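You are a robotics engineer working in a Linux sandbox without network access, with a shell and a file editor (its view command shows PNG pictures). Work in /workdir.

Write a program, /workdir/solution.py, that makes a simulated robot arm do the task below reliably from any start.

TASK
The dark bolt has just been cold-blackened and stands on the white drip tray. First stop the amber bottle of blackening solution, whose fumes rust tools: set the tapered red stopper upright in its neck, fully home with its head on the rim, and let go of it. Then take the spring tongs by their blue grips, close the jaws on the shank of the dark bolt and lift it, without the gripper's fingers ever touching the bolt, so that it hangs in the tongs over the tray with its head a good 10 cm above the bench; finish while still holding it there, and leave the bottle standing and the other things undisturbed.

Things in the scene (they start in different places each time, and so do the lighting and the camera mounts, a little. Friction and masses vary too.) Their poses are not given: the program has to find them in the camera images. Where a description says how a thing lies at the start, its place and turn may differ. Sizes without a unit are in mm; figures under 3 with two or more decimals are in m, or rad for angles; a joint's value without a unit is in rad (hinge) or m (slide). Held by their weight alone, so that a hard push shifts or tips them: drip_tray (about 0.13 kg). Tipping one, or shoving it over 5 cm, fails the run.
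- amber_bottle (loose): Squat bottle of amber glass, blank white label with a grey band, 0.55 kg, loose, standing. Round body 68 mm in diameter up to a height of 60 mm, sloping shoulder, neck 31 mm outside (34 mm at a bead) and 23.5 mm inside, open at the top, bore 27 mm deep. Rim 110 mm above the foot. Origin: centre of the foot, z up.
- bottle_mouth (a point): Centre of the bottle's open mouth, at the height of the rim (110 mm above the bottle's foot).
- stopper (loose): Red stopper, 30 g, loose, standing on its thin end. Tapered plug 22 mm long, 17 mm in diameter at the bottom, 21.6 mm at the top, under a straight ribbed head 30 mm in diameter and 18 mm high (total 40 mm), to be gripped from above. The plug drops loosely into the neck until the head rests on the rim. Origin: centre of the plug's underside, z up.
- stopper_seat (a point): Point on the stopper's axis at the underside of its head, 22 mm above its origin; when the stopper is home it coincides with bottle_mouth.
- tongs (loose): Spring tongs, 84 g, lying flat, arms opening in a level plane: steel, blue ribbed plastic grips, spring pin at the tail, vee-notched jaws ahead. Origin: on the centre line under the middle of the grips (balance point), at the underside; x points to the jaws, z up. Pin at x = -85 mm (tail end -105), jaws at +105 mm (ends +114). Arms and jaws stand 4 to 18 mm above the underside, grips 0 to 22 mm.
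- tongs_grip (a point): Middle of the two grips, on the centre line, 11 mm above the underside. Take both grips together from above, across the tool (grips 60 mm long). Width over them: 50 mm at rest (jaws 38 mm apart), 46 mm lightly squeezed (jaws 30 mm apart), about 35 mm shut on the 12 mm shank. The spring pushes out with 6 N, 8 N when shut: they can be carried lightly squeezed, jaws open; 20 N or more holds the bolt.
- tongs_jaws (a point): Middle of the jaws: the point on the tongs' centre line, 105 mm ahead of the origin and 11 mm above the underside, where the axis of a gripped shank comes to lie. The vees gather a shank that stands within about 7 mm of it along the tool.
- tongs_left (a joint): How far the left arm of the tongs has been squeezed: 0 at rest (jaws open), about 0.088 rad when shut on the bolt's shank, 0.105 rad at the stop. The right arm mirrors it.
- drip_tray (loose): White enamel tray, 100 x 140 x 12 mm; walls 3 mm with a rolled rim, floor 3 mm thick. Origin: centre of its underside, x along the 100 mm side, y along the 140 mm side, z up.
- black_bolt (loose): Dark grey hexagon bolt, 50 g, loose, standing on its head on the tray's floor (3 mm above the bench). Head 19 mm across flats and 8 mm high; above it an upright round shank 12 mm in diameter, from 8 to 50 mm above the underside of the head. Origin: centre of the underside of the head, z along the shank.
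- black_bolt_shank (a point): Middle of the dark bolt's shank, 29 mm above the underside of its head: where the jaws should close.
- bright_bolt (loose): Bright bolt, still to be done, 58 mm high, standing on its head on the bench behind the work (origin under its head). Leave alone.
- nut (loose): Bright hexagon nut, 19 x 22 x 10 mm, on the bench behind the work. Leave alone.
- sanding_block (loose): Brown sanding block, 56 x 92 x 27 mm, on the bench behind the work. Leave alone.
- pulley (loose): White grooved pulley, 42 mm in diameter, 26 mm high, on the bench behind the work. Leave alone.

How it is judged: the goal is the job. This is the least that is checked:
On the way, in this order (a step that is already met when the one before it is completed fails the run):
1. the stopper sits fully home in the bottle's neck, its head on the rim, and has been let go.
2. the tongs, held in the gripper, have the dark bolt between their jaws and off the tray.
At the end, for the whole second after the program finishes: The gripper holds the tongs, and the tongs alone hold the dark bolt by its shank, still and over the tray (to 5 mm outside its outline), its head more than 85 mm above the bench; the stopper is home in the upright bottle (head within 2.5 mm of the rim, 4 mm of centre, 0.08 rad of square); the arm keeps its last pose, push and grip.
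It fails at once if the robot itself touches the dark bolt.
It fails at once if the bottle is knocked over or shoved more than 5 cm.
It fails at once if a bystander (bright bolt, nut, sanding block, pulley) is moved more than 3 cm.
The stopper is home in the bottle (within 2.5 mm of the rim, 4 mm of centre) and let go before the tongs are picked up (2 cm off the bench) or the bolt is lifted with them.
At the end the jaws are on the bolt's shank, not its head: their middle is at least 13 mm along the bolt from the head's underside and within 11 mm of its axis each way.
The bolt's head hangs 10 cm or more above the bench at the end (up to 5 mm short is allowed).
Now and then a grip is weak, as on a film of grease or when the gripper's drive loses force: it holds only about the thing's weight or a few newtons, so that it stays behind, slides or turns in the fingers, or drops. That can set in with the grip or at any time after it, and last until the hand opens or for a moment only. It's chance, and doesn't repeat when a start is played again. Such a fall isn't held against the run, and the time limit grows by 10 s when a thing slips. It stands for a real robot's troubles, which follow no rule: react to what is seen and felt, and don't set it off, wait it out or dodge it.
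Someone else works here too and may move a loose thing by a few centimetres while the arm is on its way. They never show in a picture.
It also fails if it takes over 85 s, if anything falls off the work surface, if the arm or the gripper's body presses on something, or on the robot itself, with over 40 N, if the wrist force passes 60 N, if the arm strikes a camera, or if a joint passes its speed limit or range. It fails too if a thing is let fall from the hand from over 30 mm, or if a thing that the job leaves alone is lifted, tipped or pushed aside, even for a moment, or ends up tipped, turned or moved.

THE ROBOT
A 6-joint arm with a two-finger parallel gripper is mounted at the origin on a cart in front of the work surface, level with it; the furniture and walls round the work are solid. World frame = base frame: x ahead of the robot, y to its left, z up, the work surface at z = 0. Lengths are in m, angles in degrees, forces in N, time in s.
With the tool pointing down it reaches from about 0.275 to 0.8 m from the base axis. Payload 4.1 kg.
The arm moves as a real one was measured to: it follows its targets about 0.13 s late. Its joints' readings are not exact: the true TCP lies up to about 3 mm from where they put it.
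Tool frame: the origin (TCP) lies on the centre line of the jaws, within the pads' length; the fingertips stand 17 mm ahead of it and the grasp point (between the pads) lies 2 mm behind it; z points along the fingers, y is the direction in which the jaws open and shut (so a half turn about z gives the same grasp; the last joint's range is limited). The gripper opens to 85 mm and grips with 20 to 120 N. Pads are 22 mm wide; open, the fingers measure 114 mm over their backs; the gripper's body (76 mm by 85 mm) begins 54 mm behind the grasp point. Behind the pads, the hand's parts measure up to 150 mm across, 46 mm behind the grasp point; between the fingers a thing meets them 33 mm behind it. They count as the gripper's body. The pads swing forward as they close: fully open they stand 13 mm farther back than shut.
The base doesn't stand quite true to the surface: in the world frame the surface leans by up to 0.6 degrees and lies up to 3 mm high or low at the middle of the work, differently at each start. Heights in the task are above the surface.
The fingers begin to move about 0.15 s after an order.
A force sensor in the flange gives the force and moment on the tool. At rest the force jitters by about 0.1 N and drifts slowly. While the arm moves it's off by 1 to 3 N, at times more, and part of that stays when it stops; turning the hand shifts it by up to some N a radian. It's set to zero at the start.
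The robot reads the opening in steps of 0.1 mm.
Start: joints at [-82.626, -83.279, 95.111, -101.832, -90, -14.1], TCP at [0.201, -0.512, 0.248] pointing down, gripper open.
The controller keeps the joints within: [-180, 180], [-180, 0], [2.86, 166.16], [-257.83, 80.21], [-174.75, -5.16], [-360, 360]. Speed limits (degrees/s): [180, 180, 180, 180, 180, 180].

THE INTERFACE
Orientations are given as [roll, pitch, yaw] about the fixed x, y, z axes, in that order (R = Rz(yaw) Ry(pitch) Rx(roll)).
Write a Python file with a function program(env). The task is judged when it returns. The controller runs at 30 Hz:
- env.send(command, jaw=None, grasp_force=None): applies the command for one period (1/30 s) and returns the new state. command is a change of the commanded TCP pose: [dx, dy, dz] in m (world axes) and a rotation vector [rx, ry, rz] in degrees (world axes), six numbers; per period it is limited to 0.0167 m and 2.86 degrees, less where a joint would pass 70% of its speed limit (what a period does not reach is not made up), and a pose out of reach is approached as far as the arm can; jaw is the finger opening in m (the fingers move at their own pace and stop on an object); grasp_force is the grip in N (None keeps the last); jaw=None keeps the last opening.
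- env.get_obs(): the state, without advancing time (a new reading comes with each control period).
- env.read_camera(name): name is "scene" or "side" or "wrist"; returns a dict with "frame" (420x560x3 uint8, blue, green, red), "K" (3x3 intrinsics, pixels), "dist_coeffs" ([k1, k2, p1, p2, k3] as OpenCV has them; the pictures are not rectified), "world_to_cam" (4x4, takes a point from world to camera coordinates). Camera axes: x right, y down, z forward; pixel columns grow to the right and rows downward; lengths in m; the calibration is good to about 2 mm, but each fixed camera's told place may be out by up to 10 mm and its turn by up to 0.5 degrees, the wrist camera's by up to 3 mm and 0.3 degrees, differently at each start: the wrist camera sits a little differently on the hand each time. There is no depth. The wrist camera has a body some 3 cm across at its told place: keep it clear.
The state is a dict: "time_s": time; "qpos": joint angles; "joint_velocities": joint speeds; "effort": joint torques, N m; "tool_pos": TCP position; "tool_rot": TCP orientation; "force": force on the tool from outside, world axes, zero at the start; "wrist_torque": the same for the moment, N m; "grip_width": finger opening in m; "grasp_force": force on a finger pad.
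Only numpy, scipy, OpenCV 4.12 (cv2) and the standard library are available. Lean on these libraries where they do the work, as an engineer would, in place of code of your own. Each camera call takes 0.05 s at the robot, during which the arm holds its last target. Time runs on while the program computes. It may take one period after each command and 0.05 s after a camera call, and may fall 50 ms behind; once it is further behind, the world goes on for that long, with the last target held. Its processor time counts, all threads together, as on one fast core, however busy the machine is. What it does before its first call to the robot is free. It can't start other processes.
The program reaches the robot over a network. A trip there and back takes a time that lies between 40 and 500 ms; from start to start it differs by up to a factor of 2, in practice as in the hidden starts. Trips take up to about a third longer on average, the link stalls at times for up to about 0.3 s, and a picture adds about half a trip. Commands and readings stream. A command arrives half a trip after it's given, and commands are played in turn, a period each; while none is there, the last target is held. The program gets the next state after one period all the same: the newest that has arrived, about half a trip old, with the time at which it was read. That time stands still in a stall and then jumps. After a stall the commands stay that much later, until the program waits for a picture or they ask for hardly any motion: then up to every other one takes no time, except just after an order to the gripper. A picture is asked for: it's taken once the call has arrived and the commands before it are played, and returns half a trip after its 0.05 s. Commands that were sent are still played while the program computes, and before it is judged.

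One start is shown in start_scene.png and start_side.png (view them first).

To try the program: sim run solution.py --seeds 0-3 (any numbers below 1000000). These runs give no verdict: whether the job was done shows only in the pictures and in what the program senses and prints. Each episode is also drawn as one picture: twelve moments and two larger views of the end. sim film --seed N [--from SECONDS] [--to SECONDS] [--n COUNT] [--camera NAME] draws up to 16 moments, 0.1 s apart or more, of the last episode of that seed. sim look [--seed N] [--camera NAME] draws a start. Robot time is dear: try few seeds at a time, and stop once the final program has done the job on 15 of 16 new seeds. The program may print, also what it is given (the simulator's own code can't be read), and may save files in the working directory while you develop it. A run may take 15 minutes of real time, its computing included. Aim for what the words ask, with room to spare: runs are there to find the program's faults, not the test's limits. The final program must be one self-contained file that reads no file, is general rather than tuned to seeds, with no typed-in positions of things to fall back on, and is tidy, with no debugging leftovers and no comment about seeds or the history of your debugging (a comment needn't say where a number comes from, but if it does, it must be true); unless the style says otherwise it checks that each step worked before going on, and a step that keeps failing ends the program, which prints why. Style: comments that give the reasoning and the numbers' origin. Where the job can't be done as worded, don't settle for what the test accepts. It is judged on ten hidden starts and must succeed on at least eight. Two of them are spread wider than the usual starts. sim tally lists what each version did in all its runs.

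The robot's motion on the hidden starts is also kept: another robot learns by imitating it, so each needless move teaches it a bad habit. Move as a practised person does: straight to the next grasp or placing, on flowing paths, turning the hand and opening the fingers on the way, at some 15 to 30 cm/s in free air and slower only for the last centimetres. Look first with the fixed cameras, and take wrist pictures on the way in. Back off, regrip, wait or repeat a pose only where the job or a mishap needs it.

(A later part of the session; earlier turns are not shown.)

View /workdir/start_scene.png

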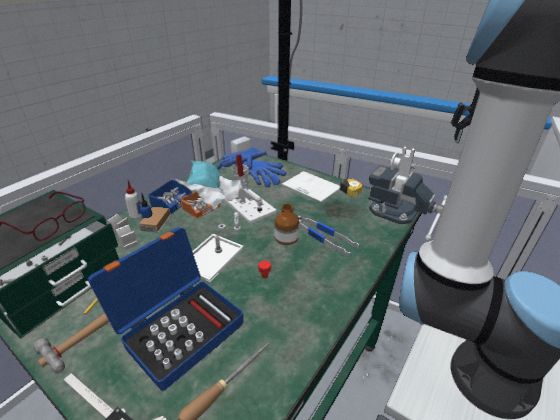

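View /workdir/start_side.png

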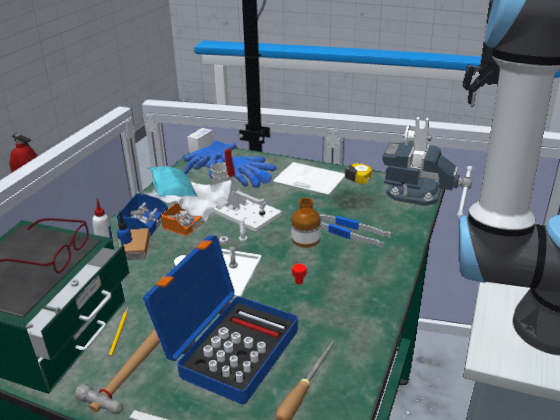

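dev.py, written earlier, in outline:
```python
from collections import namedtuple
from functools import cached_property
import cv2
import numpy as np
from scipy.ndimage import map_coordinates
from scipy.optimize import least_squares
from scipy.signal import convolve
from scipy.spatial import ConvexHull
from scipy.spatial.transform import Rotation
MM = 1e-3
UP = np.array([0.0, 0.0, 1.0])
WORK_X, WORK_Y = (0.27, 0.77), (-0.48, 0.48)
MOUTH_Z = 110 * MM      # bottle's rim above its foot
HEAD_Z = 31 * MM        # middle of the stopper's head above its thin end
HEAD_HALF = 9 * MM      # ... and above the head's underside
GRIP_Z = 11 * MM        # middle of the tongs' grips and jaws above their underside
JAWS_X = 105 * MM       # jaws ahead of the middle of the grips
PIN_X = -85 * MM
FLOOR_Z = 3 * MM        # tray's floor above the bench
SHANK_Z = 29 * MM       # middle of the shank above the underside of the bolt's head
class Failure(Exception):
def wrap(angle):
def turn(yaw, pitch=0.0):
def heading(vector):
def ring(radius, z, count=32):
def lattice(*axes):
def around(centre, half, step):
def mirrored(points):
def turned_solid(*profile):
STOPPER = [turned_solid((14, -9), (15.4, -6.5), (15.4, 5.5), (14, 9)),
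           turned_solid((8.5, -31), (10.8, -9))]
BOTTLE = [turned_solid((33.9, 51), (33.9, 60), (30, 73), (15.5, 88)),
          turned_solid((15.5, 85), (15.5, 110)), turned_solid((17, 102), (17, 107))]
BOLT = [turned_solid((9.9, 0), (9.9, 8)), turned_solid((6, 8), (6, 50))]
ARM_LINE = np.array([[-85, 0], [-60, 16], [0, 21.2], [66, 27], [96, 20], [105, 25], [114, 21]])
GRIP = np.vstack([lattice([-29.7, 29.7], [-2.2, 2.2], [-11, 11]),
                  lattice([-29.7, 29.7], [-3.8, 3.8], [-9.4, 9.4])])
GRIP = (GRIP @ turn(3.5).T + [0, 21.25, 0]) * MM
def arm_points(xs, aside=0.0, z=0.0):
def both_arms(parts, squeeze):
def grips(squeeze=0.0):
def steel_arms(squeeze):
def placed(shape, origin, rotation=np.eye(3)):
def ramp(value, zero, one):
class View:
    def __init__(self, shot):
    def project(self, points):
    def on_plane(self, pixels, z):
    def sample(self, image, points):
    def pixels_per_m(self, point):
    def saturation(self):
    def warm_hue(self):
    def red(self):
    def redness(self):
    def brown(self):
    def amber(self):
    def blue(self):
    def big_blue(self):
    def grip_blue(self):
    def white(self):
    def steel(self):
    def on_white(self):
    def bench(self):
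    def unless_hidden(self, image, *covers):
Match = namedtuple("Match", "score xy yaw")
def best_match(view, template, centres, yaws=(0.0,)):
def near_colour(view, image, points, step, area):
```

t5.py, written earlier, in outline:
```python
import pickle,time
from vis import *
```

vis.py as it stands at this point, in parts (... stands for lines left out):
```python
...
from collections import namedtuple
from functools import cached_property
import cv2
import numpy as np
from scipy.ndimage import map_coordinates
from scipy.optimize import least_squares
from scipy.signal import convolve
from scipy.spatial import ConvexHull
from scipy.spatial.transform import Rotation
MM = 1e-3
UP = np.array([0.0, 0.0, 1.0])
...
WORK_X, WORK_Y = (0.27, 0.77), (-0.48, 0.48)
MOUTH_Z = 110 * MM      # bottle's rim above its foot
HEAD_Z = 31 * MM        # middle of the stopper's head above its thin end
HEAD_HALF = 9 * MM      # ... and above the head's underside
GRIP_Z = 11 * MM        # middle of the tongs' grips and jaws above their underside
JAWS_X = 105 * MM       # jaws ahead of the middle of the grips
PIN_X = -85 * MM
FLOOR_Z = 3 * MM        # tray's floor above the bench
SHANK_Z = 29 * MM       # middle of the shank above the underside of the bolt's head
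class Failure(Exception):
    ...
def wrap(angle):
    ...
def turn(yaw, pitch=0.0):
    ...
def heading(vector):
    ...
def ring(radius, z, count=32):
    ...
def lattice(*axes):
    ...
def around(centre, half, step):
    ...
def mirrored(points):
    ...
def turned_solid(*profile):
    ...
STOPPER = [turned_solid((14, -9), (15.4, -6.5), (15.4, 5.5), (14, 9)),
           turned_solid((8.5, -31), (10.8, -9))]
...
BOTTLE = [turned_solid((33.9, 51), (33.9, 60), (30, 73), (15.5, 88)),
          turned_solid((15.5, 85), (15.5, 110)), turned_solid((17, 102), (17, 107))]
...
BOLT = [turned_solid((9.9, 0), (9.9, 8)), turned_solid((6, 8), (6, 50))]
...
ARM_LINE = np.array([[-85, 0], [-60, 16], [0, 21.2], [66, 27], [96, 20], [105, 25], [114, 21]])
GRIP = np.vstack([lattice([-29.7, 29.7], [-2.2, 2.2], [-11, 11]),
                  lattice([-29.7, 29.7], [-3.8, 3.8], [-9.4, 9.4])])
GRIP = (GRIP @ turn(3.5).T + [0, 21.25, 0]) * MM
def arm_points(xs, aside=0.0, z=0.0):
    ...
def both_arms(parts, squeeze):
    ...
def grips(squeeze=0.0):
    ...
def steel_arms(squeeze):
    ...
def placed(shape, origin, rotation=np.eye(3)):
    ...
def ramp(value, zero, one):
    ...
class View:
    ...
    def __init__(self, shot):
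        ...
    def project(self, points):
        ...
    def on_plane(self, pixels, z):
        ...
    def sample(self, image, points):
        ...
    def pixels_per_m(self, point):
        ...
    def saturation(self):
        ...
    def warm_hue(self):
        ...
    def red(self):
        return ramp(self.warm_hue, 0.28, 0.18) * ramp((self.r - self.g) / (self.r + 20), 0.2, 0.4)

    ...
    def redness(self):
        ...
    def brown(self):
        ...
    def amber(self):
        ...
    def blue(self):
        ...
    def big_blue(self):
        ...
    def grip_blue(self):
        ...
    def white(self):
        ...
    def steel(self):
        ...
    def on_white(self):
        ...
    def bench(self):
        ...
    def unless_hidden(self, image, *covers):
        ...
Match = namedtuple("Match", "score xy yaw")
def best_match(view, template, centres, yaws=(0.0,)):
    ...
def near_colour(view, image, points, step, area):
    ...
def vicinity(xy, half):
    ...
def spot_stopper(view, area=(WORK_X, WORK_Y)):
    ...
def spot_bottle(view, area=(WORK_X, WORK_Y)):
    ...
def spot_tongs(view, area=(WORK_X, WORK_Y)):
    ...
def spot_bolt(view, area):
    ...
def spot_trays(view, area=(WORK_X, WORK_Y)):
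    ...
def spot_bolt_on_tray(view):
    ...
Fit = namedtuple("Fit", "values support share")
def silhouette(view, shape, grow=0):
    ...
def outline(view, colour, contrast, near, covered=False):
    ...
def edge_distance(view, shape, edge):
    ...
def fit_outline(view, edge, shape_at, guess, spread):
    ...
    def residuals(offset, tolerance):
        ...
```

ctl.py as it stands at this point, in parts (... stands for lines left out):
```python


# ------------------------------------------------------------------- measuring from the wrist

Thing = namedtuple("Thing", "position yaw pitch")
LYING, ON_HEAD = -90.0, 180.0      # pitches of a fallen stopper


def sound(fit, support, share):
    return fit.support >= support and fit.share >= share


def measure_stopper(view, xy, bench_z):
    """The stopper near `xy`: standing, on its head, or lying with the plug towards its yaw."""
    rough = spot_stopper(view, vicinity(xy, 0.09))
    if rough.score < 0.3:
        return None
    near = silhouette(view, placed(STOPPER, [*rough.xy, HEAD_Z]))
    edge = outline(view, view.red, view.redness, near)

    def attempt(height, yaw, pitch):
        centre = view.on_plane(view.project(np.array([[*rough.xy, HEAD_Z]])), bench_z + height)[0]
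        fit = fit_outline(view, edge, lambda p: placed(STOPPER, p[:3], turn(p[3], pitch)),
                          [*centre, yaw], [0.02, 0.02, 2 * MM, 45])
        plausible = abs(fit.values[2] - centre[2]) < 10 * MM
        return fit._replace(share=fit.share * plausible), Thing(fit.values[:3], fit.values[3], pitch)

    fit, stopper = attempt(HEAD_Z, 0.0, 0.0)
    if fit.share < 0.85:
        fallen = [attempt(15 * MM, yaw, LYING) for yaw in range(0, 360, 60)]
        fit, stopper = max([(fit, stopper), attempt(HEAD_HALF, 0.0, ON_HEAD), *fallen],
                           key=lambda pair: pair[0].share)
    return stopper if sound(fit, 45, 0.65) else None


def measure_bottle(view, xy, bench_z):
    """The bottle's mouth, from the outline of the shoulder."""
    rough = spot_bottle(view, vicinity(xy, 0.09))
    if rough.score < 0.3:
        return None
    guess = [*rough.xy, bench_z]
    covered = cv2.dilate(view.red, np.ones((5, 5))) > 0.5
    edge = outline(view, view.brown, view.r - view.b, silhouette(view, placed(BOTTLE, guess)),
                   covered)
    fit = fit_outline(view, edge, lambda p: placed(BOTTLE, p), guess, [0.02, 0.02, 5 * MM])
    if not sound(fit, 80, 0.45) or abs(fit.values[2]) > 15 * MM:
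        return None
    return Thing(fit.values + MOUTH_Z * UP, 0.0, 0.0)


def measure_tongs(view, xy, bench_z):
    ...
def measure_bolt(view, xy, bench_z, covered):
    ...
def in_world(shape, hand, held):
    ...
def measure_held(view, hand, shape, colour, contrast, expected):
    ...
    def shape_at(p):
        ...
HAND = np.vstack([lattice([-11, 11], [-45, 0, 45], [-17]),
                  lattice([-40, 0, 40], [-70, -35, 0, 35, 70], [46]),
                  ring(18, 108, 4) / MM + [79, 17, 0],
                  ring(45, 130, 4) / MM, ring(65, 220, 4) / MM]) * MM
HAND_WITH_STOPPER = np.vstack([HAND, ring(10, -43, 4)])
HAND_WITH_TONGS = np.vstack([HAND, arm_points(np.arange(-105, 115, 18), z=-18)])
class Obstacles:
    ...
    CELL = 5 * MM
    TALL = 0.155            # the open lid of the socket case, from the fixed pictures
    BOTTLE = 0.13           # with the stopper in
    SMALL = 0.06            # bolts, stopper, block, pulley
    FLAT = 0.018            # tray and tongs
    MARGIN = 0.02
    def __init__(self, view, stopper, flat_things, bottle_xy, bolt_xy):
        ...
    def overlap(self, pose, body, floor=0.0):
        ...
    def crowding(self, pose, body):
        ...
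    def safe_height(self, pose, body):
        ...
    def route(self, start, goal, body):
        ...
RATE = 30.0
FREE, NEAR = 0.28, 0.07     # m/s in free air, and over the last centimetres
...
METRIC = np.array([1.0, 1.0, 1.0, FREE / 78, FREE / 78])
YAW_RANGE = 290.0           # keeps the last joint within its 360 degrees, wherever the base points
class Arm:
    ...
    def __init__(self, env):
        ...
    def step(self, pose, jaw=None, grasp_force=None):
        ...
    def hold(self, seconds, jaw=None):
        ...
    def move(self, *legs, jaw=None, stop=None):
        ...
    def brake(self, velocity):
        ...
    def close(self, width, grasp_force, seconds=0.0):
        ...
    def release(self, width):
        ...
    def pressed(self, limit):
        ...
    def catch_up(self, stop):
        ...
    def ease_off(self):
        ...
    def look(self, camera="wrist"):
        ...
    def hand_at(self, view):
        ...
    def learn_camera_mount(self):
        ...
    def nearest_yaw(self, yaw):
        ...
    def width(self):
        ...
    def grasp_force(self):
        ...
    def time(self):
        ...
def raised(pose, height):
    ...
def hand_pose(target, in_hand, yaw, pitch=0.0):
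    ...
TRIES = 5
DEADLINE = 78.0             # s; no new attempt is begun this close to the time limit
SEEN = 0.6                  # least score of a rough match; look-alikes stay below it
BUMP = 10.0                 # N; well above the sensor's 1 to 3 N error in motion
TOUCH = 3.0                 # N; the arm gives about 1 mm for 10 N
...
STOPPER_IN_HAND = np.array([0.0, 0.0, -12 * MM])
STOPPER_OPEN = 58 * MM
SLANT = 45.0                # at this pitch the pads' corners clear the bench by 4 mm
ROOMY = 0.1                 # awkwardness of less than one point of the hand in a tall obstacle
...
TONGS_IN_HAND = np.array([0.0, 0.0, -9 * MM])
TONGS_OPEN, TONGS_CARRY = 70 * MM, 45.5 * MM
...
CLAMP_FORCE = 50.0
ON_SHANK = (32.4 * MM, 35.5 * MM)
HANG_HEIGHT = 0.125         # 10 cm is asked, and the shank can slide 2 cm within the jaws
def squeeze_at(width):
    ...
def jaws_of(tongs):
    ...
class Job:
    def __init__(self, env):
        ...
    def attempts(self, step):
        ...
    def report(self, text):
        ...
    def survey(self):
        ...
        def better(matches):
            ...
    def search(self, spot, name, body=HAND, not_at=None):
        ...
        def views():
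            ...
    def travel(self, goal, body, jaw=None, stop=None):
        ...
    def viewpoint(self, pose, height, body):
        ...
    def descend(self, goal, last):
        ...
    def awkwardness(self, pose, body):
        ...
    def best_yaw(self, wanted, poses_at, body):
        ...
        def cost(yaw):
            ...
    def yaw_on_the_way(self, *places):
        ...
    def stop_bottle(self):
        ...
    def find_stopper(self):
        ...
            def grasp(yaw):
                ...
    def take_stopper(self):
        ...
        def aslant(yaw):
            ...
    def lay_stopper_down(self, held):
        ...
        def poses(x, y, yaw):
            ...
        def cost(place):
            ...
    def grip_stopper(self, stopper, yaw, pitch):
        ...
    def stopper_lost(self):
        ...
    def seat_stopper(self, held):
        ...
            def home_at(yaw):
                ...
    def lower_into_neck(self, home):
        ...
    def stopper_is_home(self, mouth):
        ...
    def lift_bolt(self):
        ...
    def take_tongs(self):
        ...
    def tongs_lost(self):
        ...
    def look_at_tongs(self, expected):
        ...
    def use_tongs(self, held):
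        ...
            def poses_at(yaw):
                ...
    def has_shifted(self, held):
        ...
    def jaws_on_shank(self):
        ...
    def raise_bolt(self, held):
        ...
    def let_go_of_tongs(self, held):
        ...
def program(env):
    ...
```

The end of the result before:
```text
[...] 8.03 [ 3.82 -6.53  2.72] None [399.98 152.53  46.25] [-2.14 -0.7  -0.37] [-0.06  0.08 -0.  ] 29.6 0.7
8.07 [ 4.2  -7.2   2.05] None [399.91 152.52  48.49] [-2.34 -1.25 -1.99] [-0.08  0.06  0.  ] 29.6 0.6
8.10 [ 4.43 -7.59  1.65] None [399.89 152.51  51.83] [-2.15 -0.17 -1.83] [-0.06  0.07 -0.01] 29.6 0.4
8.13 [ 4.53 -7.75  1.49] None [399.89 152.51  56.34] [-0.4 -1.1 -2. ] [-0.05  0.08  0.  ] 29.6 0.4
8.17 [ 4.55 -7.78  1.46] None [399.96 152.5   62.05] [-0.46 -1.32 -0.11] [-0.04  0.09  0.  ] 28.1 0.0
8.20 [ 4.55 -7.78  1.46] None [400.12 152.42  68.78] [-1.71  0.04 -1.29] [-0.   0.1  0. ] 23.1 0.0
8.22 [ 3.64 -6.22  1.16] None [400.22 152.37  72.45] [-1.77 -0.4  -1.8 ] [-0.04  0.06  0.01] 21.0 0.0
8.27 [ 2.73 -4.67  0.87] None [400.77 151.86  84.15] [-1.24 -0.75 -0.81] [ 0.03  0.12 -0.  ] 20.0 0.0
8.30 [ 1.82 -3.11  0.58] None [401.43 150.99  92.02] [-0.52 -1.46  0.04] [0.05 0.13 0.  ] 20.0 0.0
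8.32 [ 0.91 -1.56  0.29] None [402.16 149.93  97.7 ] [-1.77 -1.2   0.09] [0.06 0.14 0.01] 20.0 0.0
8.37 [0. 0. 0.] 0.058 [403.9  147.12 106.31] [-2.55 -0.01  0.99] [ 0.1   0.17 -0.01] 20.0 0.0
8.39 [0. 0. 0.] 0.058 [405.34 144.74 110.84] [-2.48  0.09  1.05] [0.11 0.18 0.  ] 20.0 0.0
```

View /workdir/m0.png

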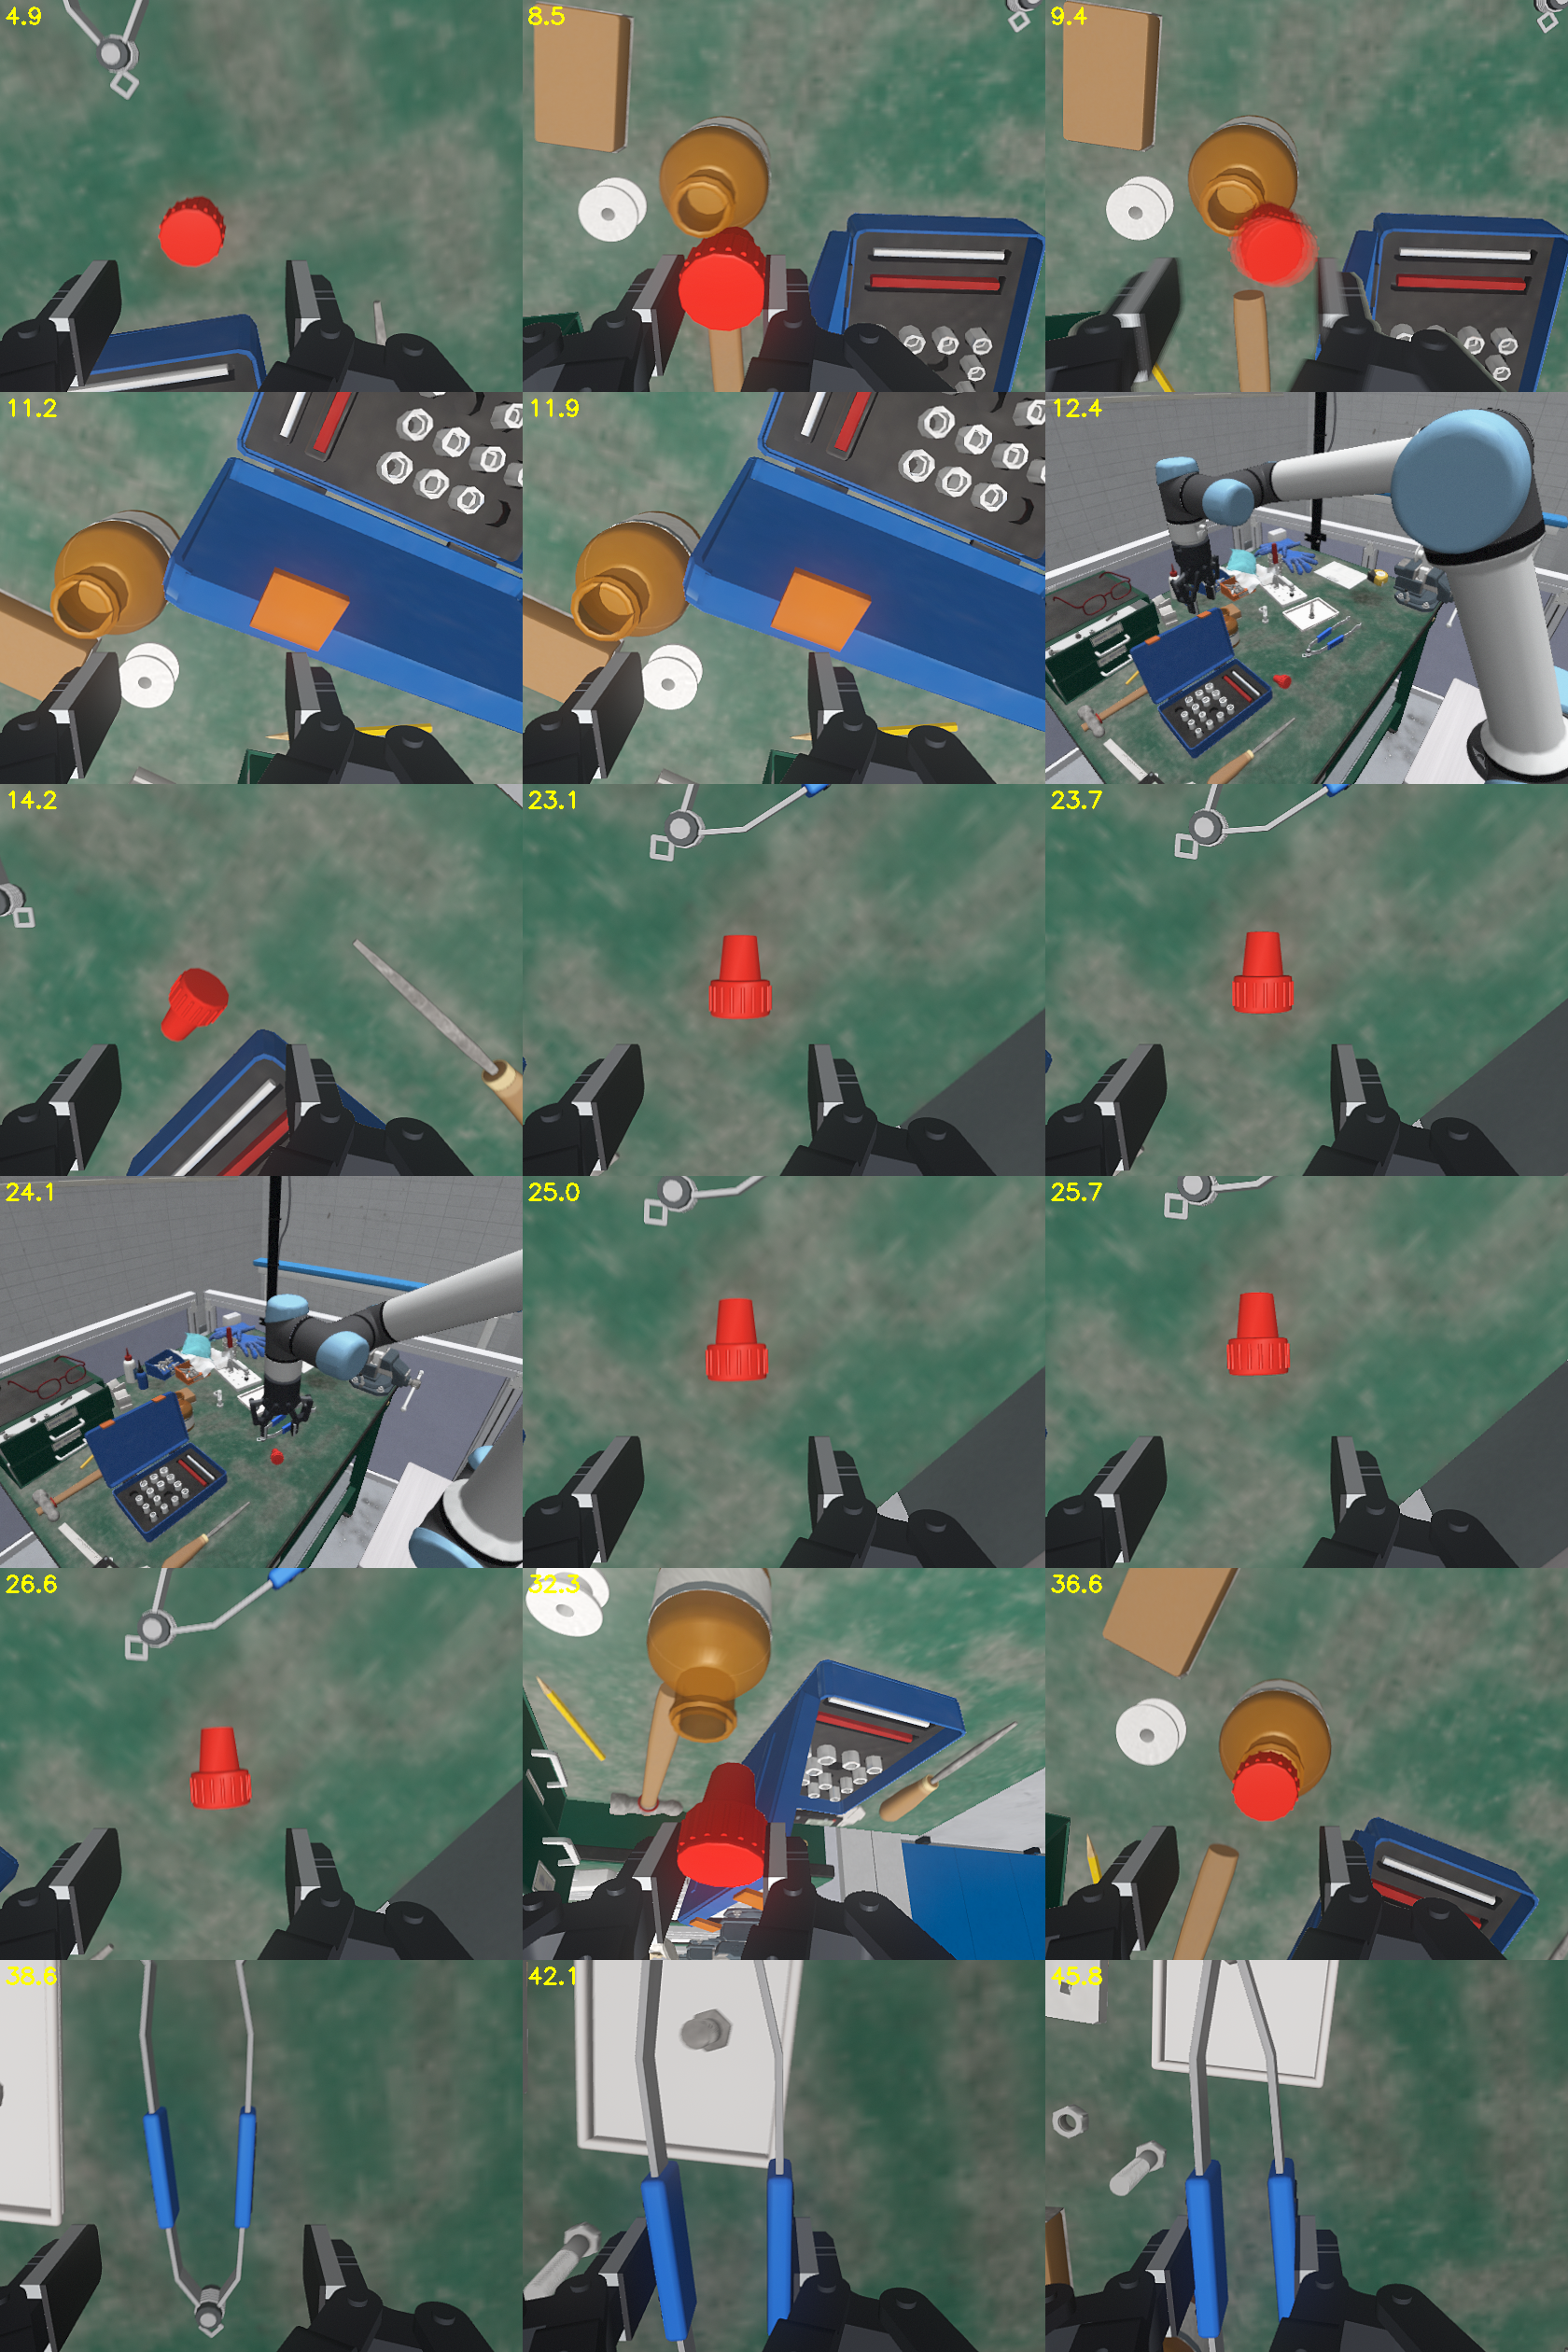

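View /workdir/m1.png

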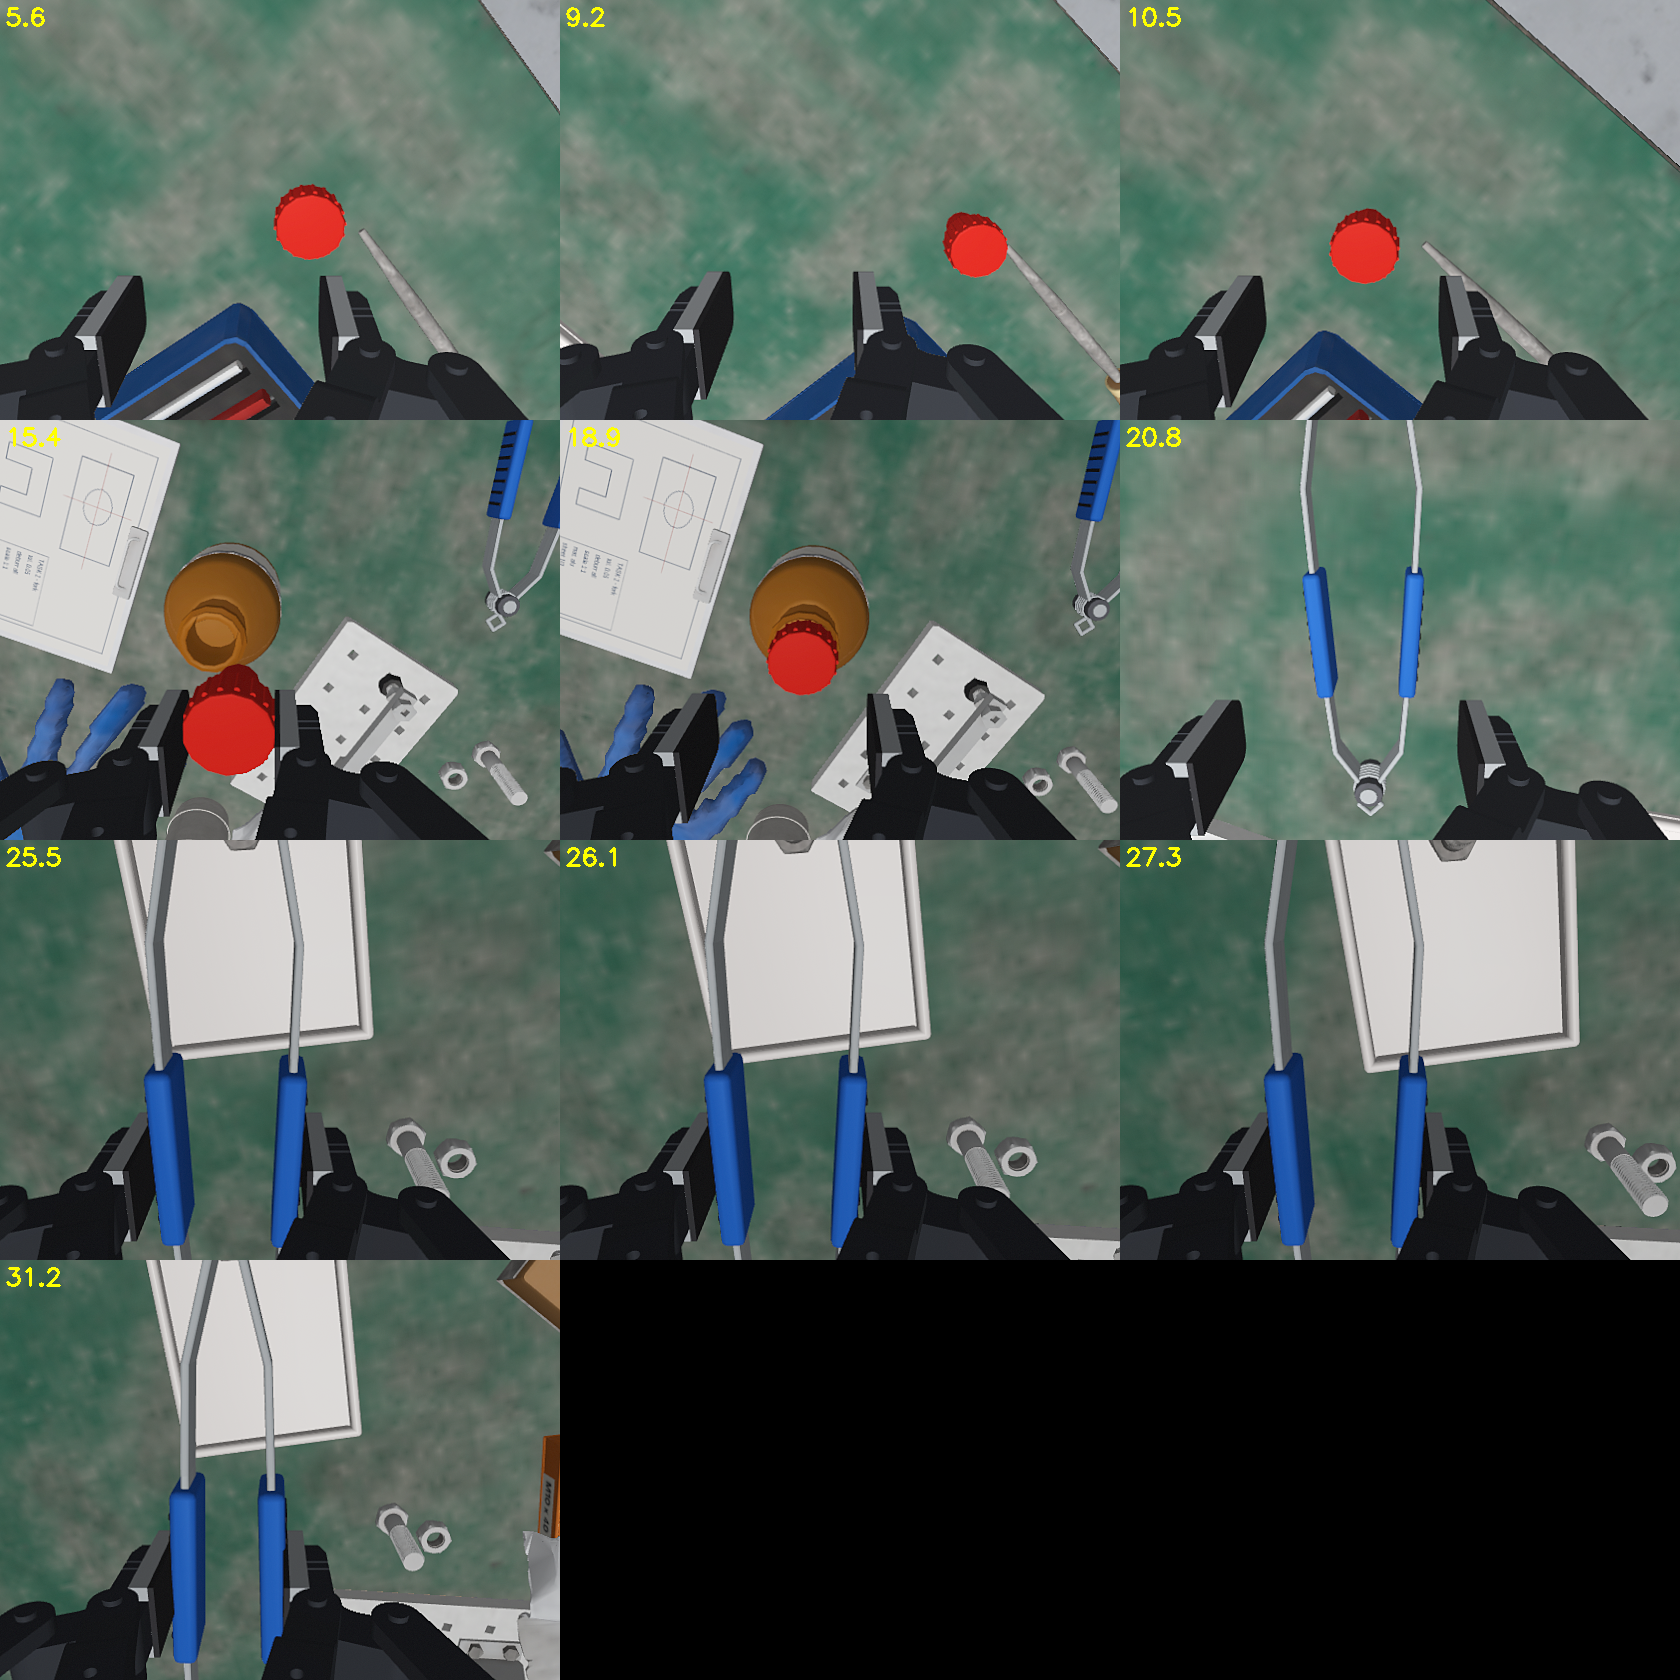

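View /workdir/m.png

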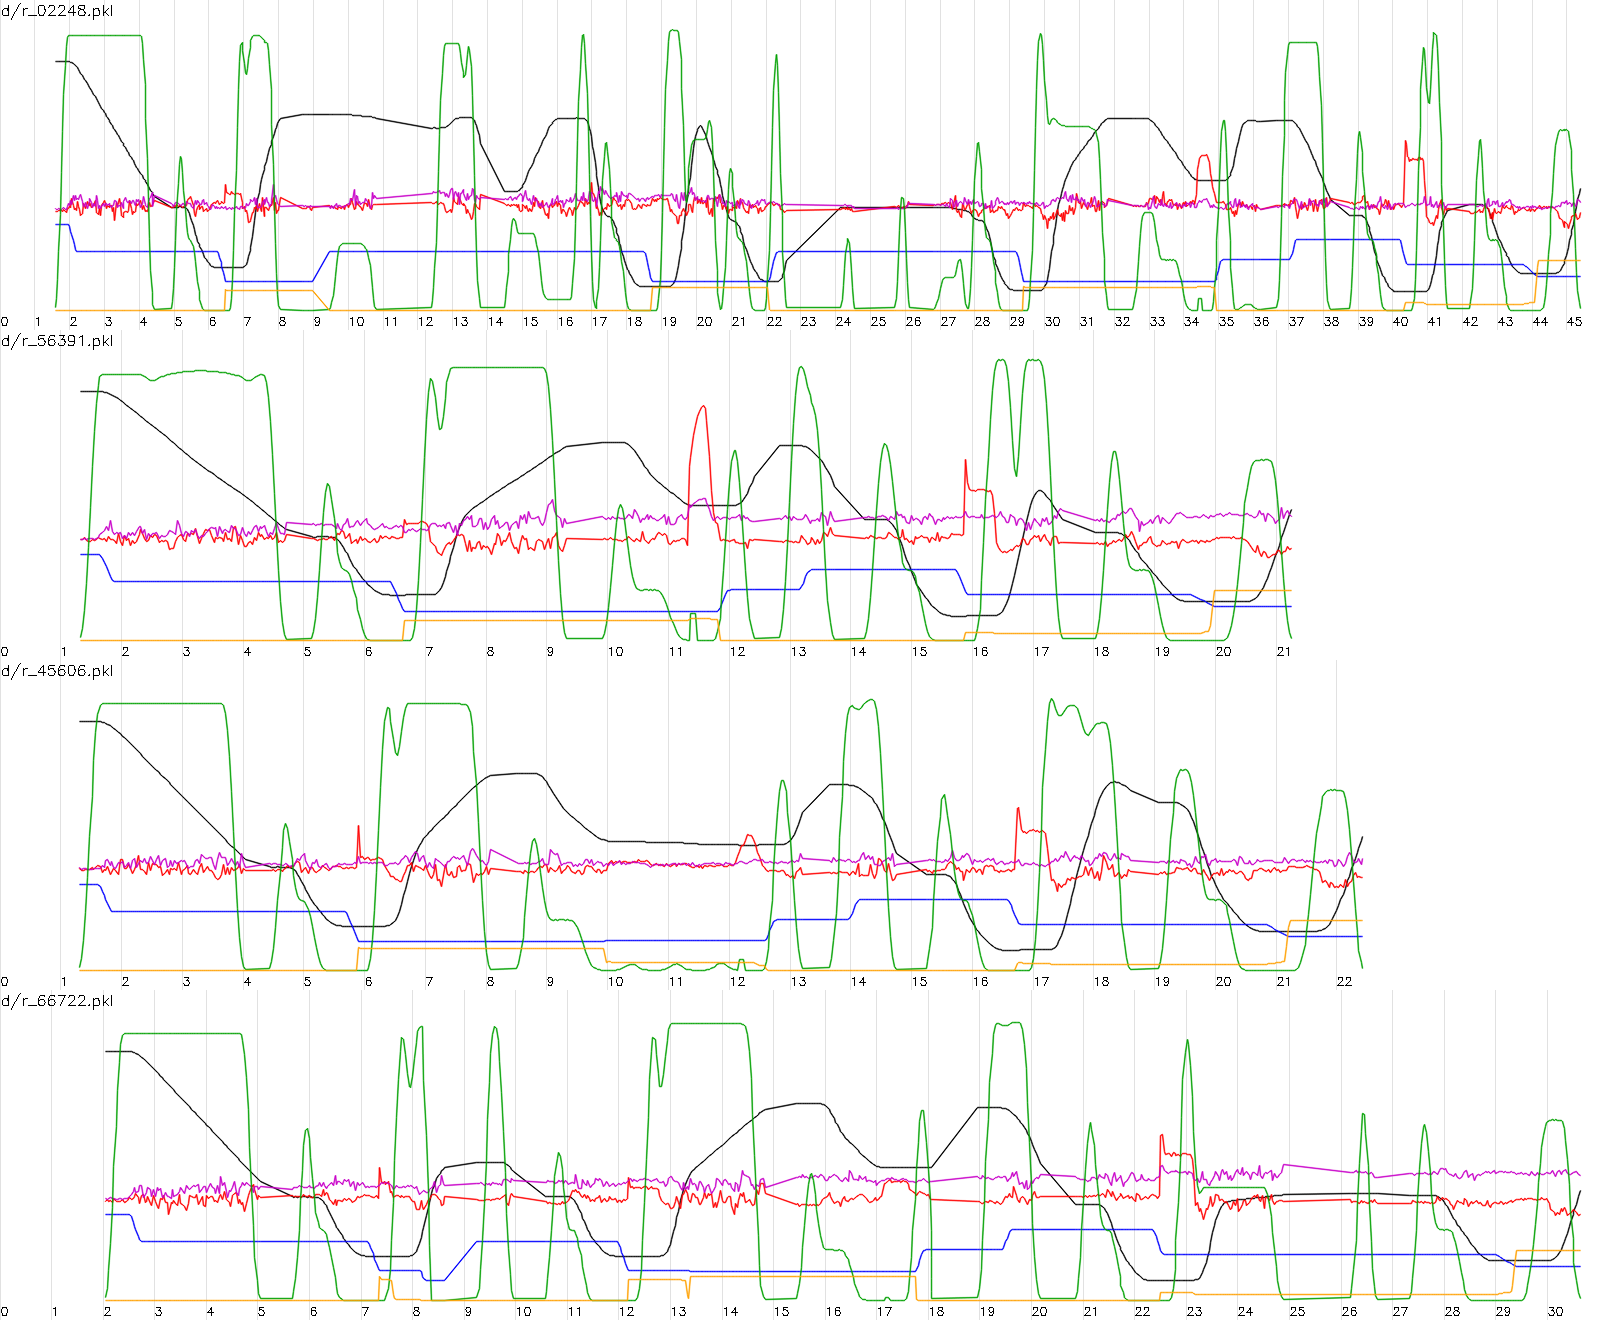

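```bash
cd /workdir; python3 - <<'E'
s=open('vis.py').read()
def rep(a,b):
    global s
    assert s.count(a)==1,(s.count(a),a)
    s=s.replace(a,b)
rep('''        return ramp(self.warm_hue, 0.28, 0.18) * ramp((self.r - self.g) / (self.r + 20), 0.2, 0.4)''',
'''        # The large offset keeps out the glow that a bright stopper casts on the black fingers.
        return ramp(self.warm_hue, 0.28, 0.18) * ramp((self.r - self.g) / (self.r + 70), 0.2, 0.36)''')
open('vis.py','w').write(s)
s=open('ctl.py').read()
a=s.index("def measure_stopper"); b=s.index("def measure_bottle")
s=s[:a]+'''def measure_stopper(view, xy, bench_z):
    """The stopper near `xy`: standing, on its head, or lying with the plug towards its yaw."""
    rough = spot_stopper(view, vicinity(xy, 0.09))
    if rough.score < 0.3:
        return None
    near = silhouette(view, placed(STOPPER, [*rough.xy, HEAD_Z]))
    edge = outline(view, view.red, view.redness, near)
    if len(edge) < 45:
        return None

    def shape_at(pitch):
        return lambda p: placed(STOPPER, p[:3], turn(p[3], pitch))

    def guess(height, yaw, pitch):
        """Lay the middle of the outline on the stopper's middle, 7 mm from its head's."""
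        offset = turn(yaw, pitch) @ (7 * MM * UP)
        middle = view.on_plane(edge.mean(0)[None], bench_z + height - offset[2])[0]
        return np.r_[middle + offset, yaw]

    def attempt(height, pitch, yaws=(0.0,)):
        start = min((guess(height, yaw, pitch) for yaw in yaws),
                    key=lambda p: np.abs(edge_distance(view, shape_at(pitch)(p), edge)).mean())
        fit = fit_outline(view, edge, shape_at(pitch), start, [0.02, 0.02, 2 * MM, 45])
        plausible = abs(fit.values[2] - start[2]) < 10 * MM
        return fit.share * plausible, Thing(fit.values[:3], fit.values[3], pitch)

    share, stopper = attempt(HEAD_Z, 0.0)
    if share < 0.85:
        share, stopper = max((share, stopper), attempt(HEAD_HALF, ON_HEAD),
                             attempt(17 * MM, LYING, range(0, 360, 20)), key=lambda pair: pair[0])
    return stopper if share > 0.65 else None


'''+s[b:]
rep("LYING, ON_HEAD = -90.0, 180.0      # pitches of a fallen stopper","# Pitches of a fallen stopper.  Lying, it rests on its head's edge and on its thin end.\nLYING, ON_HEAD = -73.5, 180.0")
open('ctl.py','w').write(s)
E
cat vis.py ctl.py wrap.py > dev.py; cat > t8.py <<'E'
from dev import *
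import pickle,sys,glob
from t5 import show,tiles
np.set_printoptions(precision=2)
def load(f):
    pics,log=pickle.load(open(f,'rb'))
    o=pics[2][2]; H=np.eye(4);H[:3,:3]=turn(o['tool_rot'][2]);H[:3,3]=o['tool_pos'];return pics,pics[2][1]['world_to_cam']@H
if __name__=='__main__':
  pics,HC=load('d/r_02248.pkl')
  for i in (3,9,10,13,15):
    c=pics[i][1];v=View(c);m=spot_stopper(v);t=measure_stopper(v,m.xy,0);print(i,m,t)
    if t: s=placed(STOPPER,t.position,turn(t.yaw,t.pitch));e=outline(v,v.red,v.redness,silhouette(v,s));show(v,c,e,s);print(np.mean(abs(edge_distance(v,s,e))<1.5))
  c=pics[16][1];v=View(c);m=measure_bottle(v,np.array([.695,.108]),0);s=placed(BOTTLE,m.position-[0,0,.11]);show(v,c,outline(v,v.brown,v.r-v.b,silhouette(v,s)),s)
  for f,i,p in [('02248',4,0),('02248',16,-45),('56391',4,0),('69482',4,0),('66722',6,0),('45606',4,0)]:
    pics,HC=load(f'd/r_{f}.pkl');c=pics[i][1];v=View(c);h=v.cam_to_world@HC;t=measure_held(v,h,STOPPER,v.red,v.redness,Thing(STOPPER_IN_HAND,0,p));print(f,t,np.linalg.inv(HC)[:3,3]*1e3,c['K'][0,0],c['K'][:2,2])
    s=in_world(STOPPER,h,t or Thing(STOPPER_IN_HAND,0,p));e=outline(v,v.red,v.redness,silhouette(v,s));show(v,c,e,s);print(len(e),np.mean(abs(edge_distance(v,s,e))<1.5))
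  while len(tiles)%4: tiles.append(tiles[0]*0)
  cv2.imwrite('m.png',np.vstack([np.hstack(tiles[i:i+4]) for i in range(0,len(tiles),4)]))
E
python3 t8.py
```

View /workdir/m.png

```text
3 1.00[474.  96.] y0 [476.5  99.4  30.2] y-1.6 p0.0
0.9906542056074766
9 1.00[462. 120.] y0 [467.8 124.6  15.9] y1.0 p-73.5
1.0
10 1.00[418.  44.] y0 [412.6  52.2  15.9] y315.2 p-73.5
1.0
13 1.00[418.  44.] y0 [412.4  52.5  14.9] y315.0 p-73.5
1.0
15 1.00[422.  40.] y0 [413.3  51.5  15.6] y315.3 p-73.5
1.0
02248 [  2.1   2.1 -10.7] y-0.1 p1.6 [ 79.42 -16.67 125.08] 470.5891191138087 [274.88 203.14]
181 0.6519337016574586
02248 [  4.    2.5 -10.4] y-3.1 p-29.7 [ 79.42 -16.67 125.08] 470.5891191138087 [274.88 203.14]
209 0.7942583732057417
56391 [  0.7  -0.2 -10.8] y-0.1 p1.1 [ 79.42 -16.67 125.08] 470.5891191138087 [274.88 203.14]
141 0.851063829787234
69482 [  1.   -0.7 -10.6] y-0.2 p0.5 [ 79.42 -16.67 125.08] 470.5891191138087 [274.88 203.14]
95 0.9894736842105263
66722 [ -0.3  -2.  -13.7] y-0.0 p0.6 [ 79.42 -16.67 125.09] 470.5891191138087 [274.88 203.14]
95 1.0
45606 [  0.   -1.6 -12.1] y-0.2 p0.1 [ 79.42 -16.67 125.08] 470.5891191138087 [274.88 203.14]
98 0.9693877551020408
```

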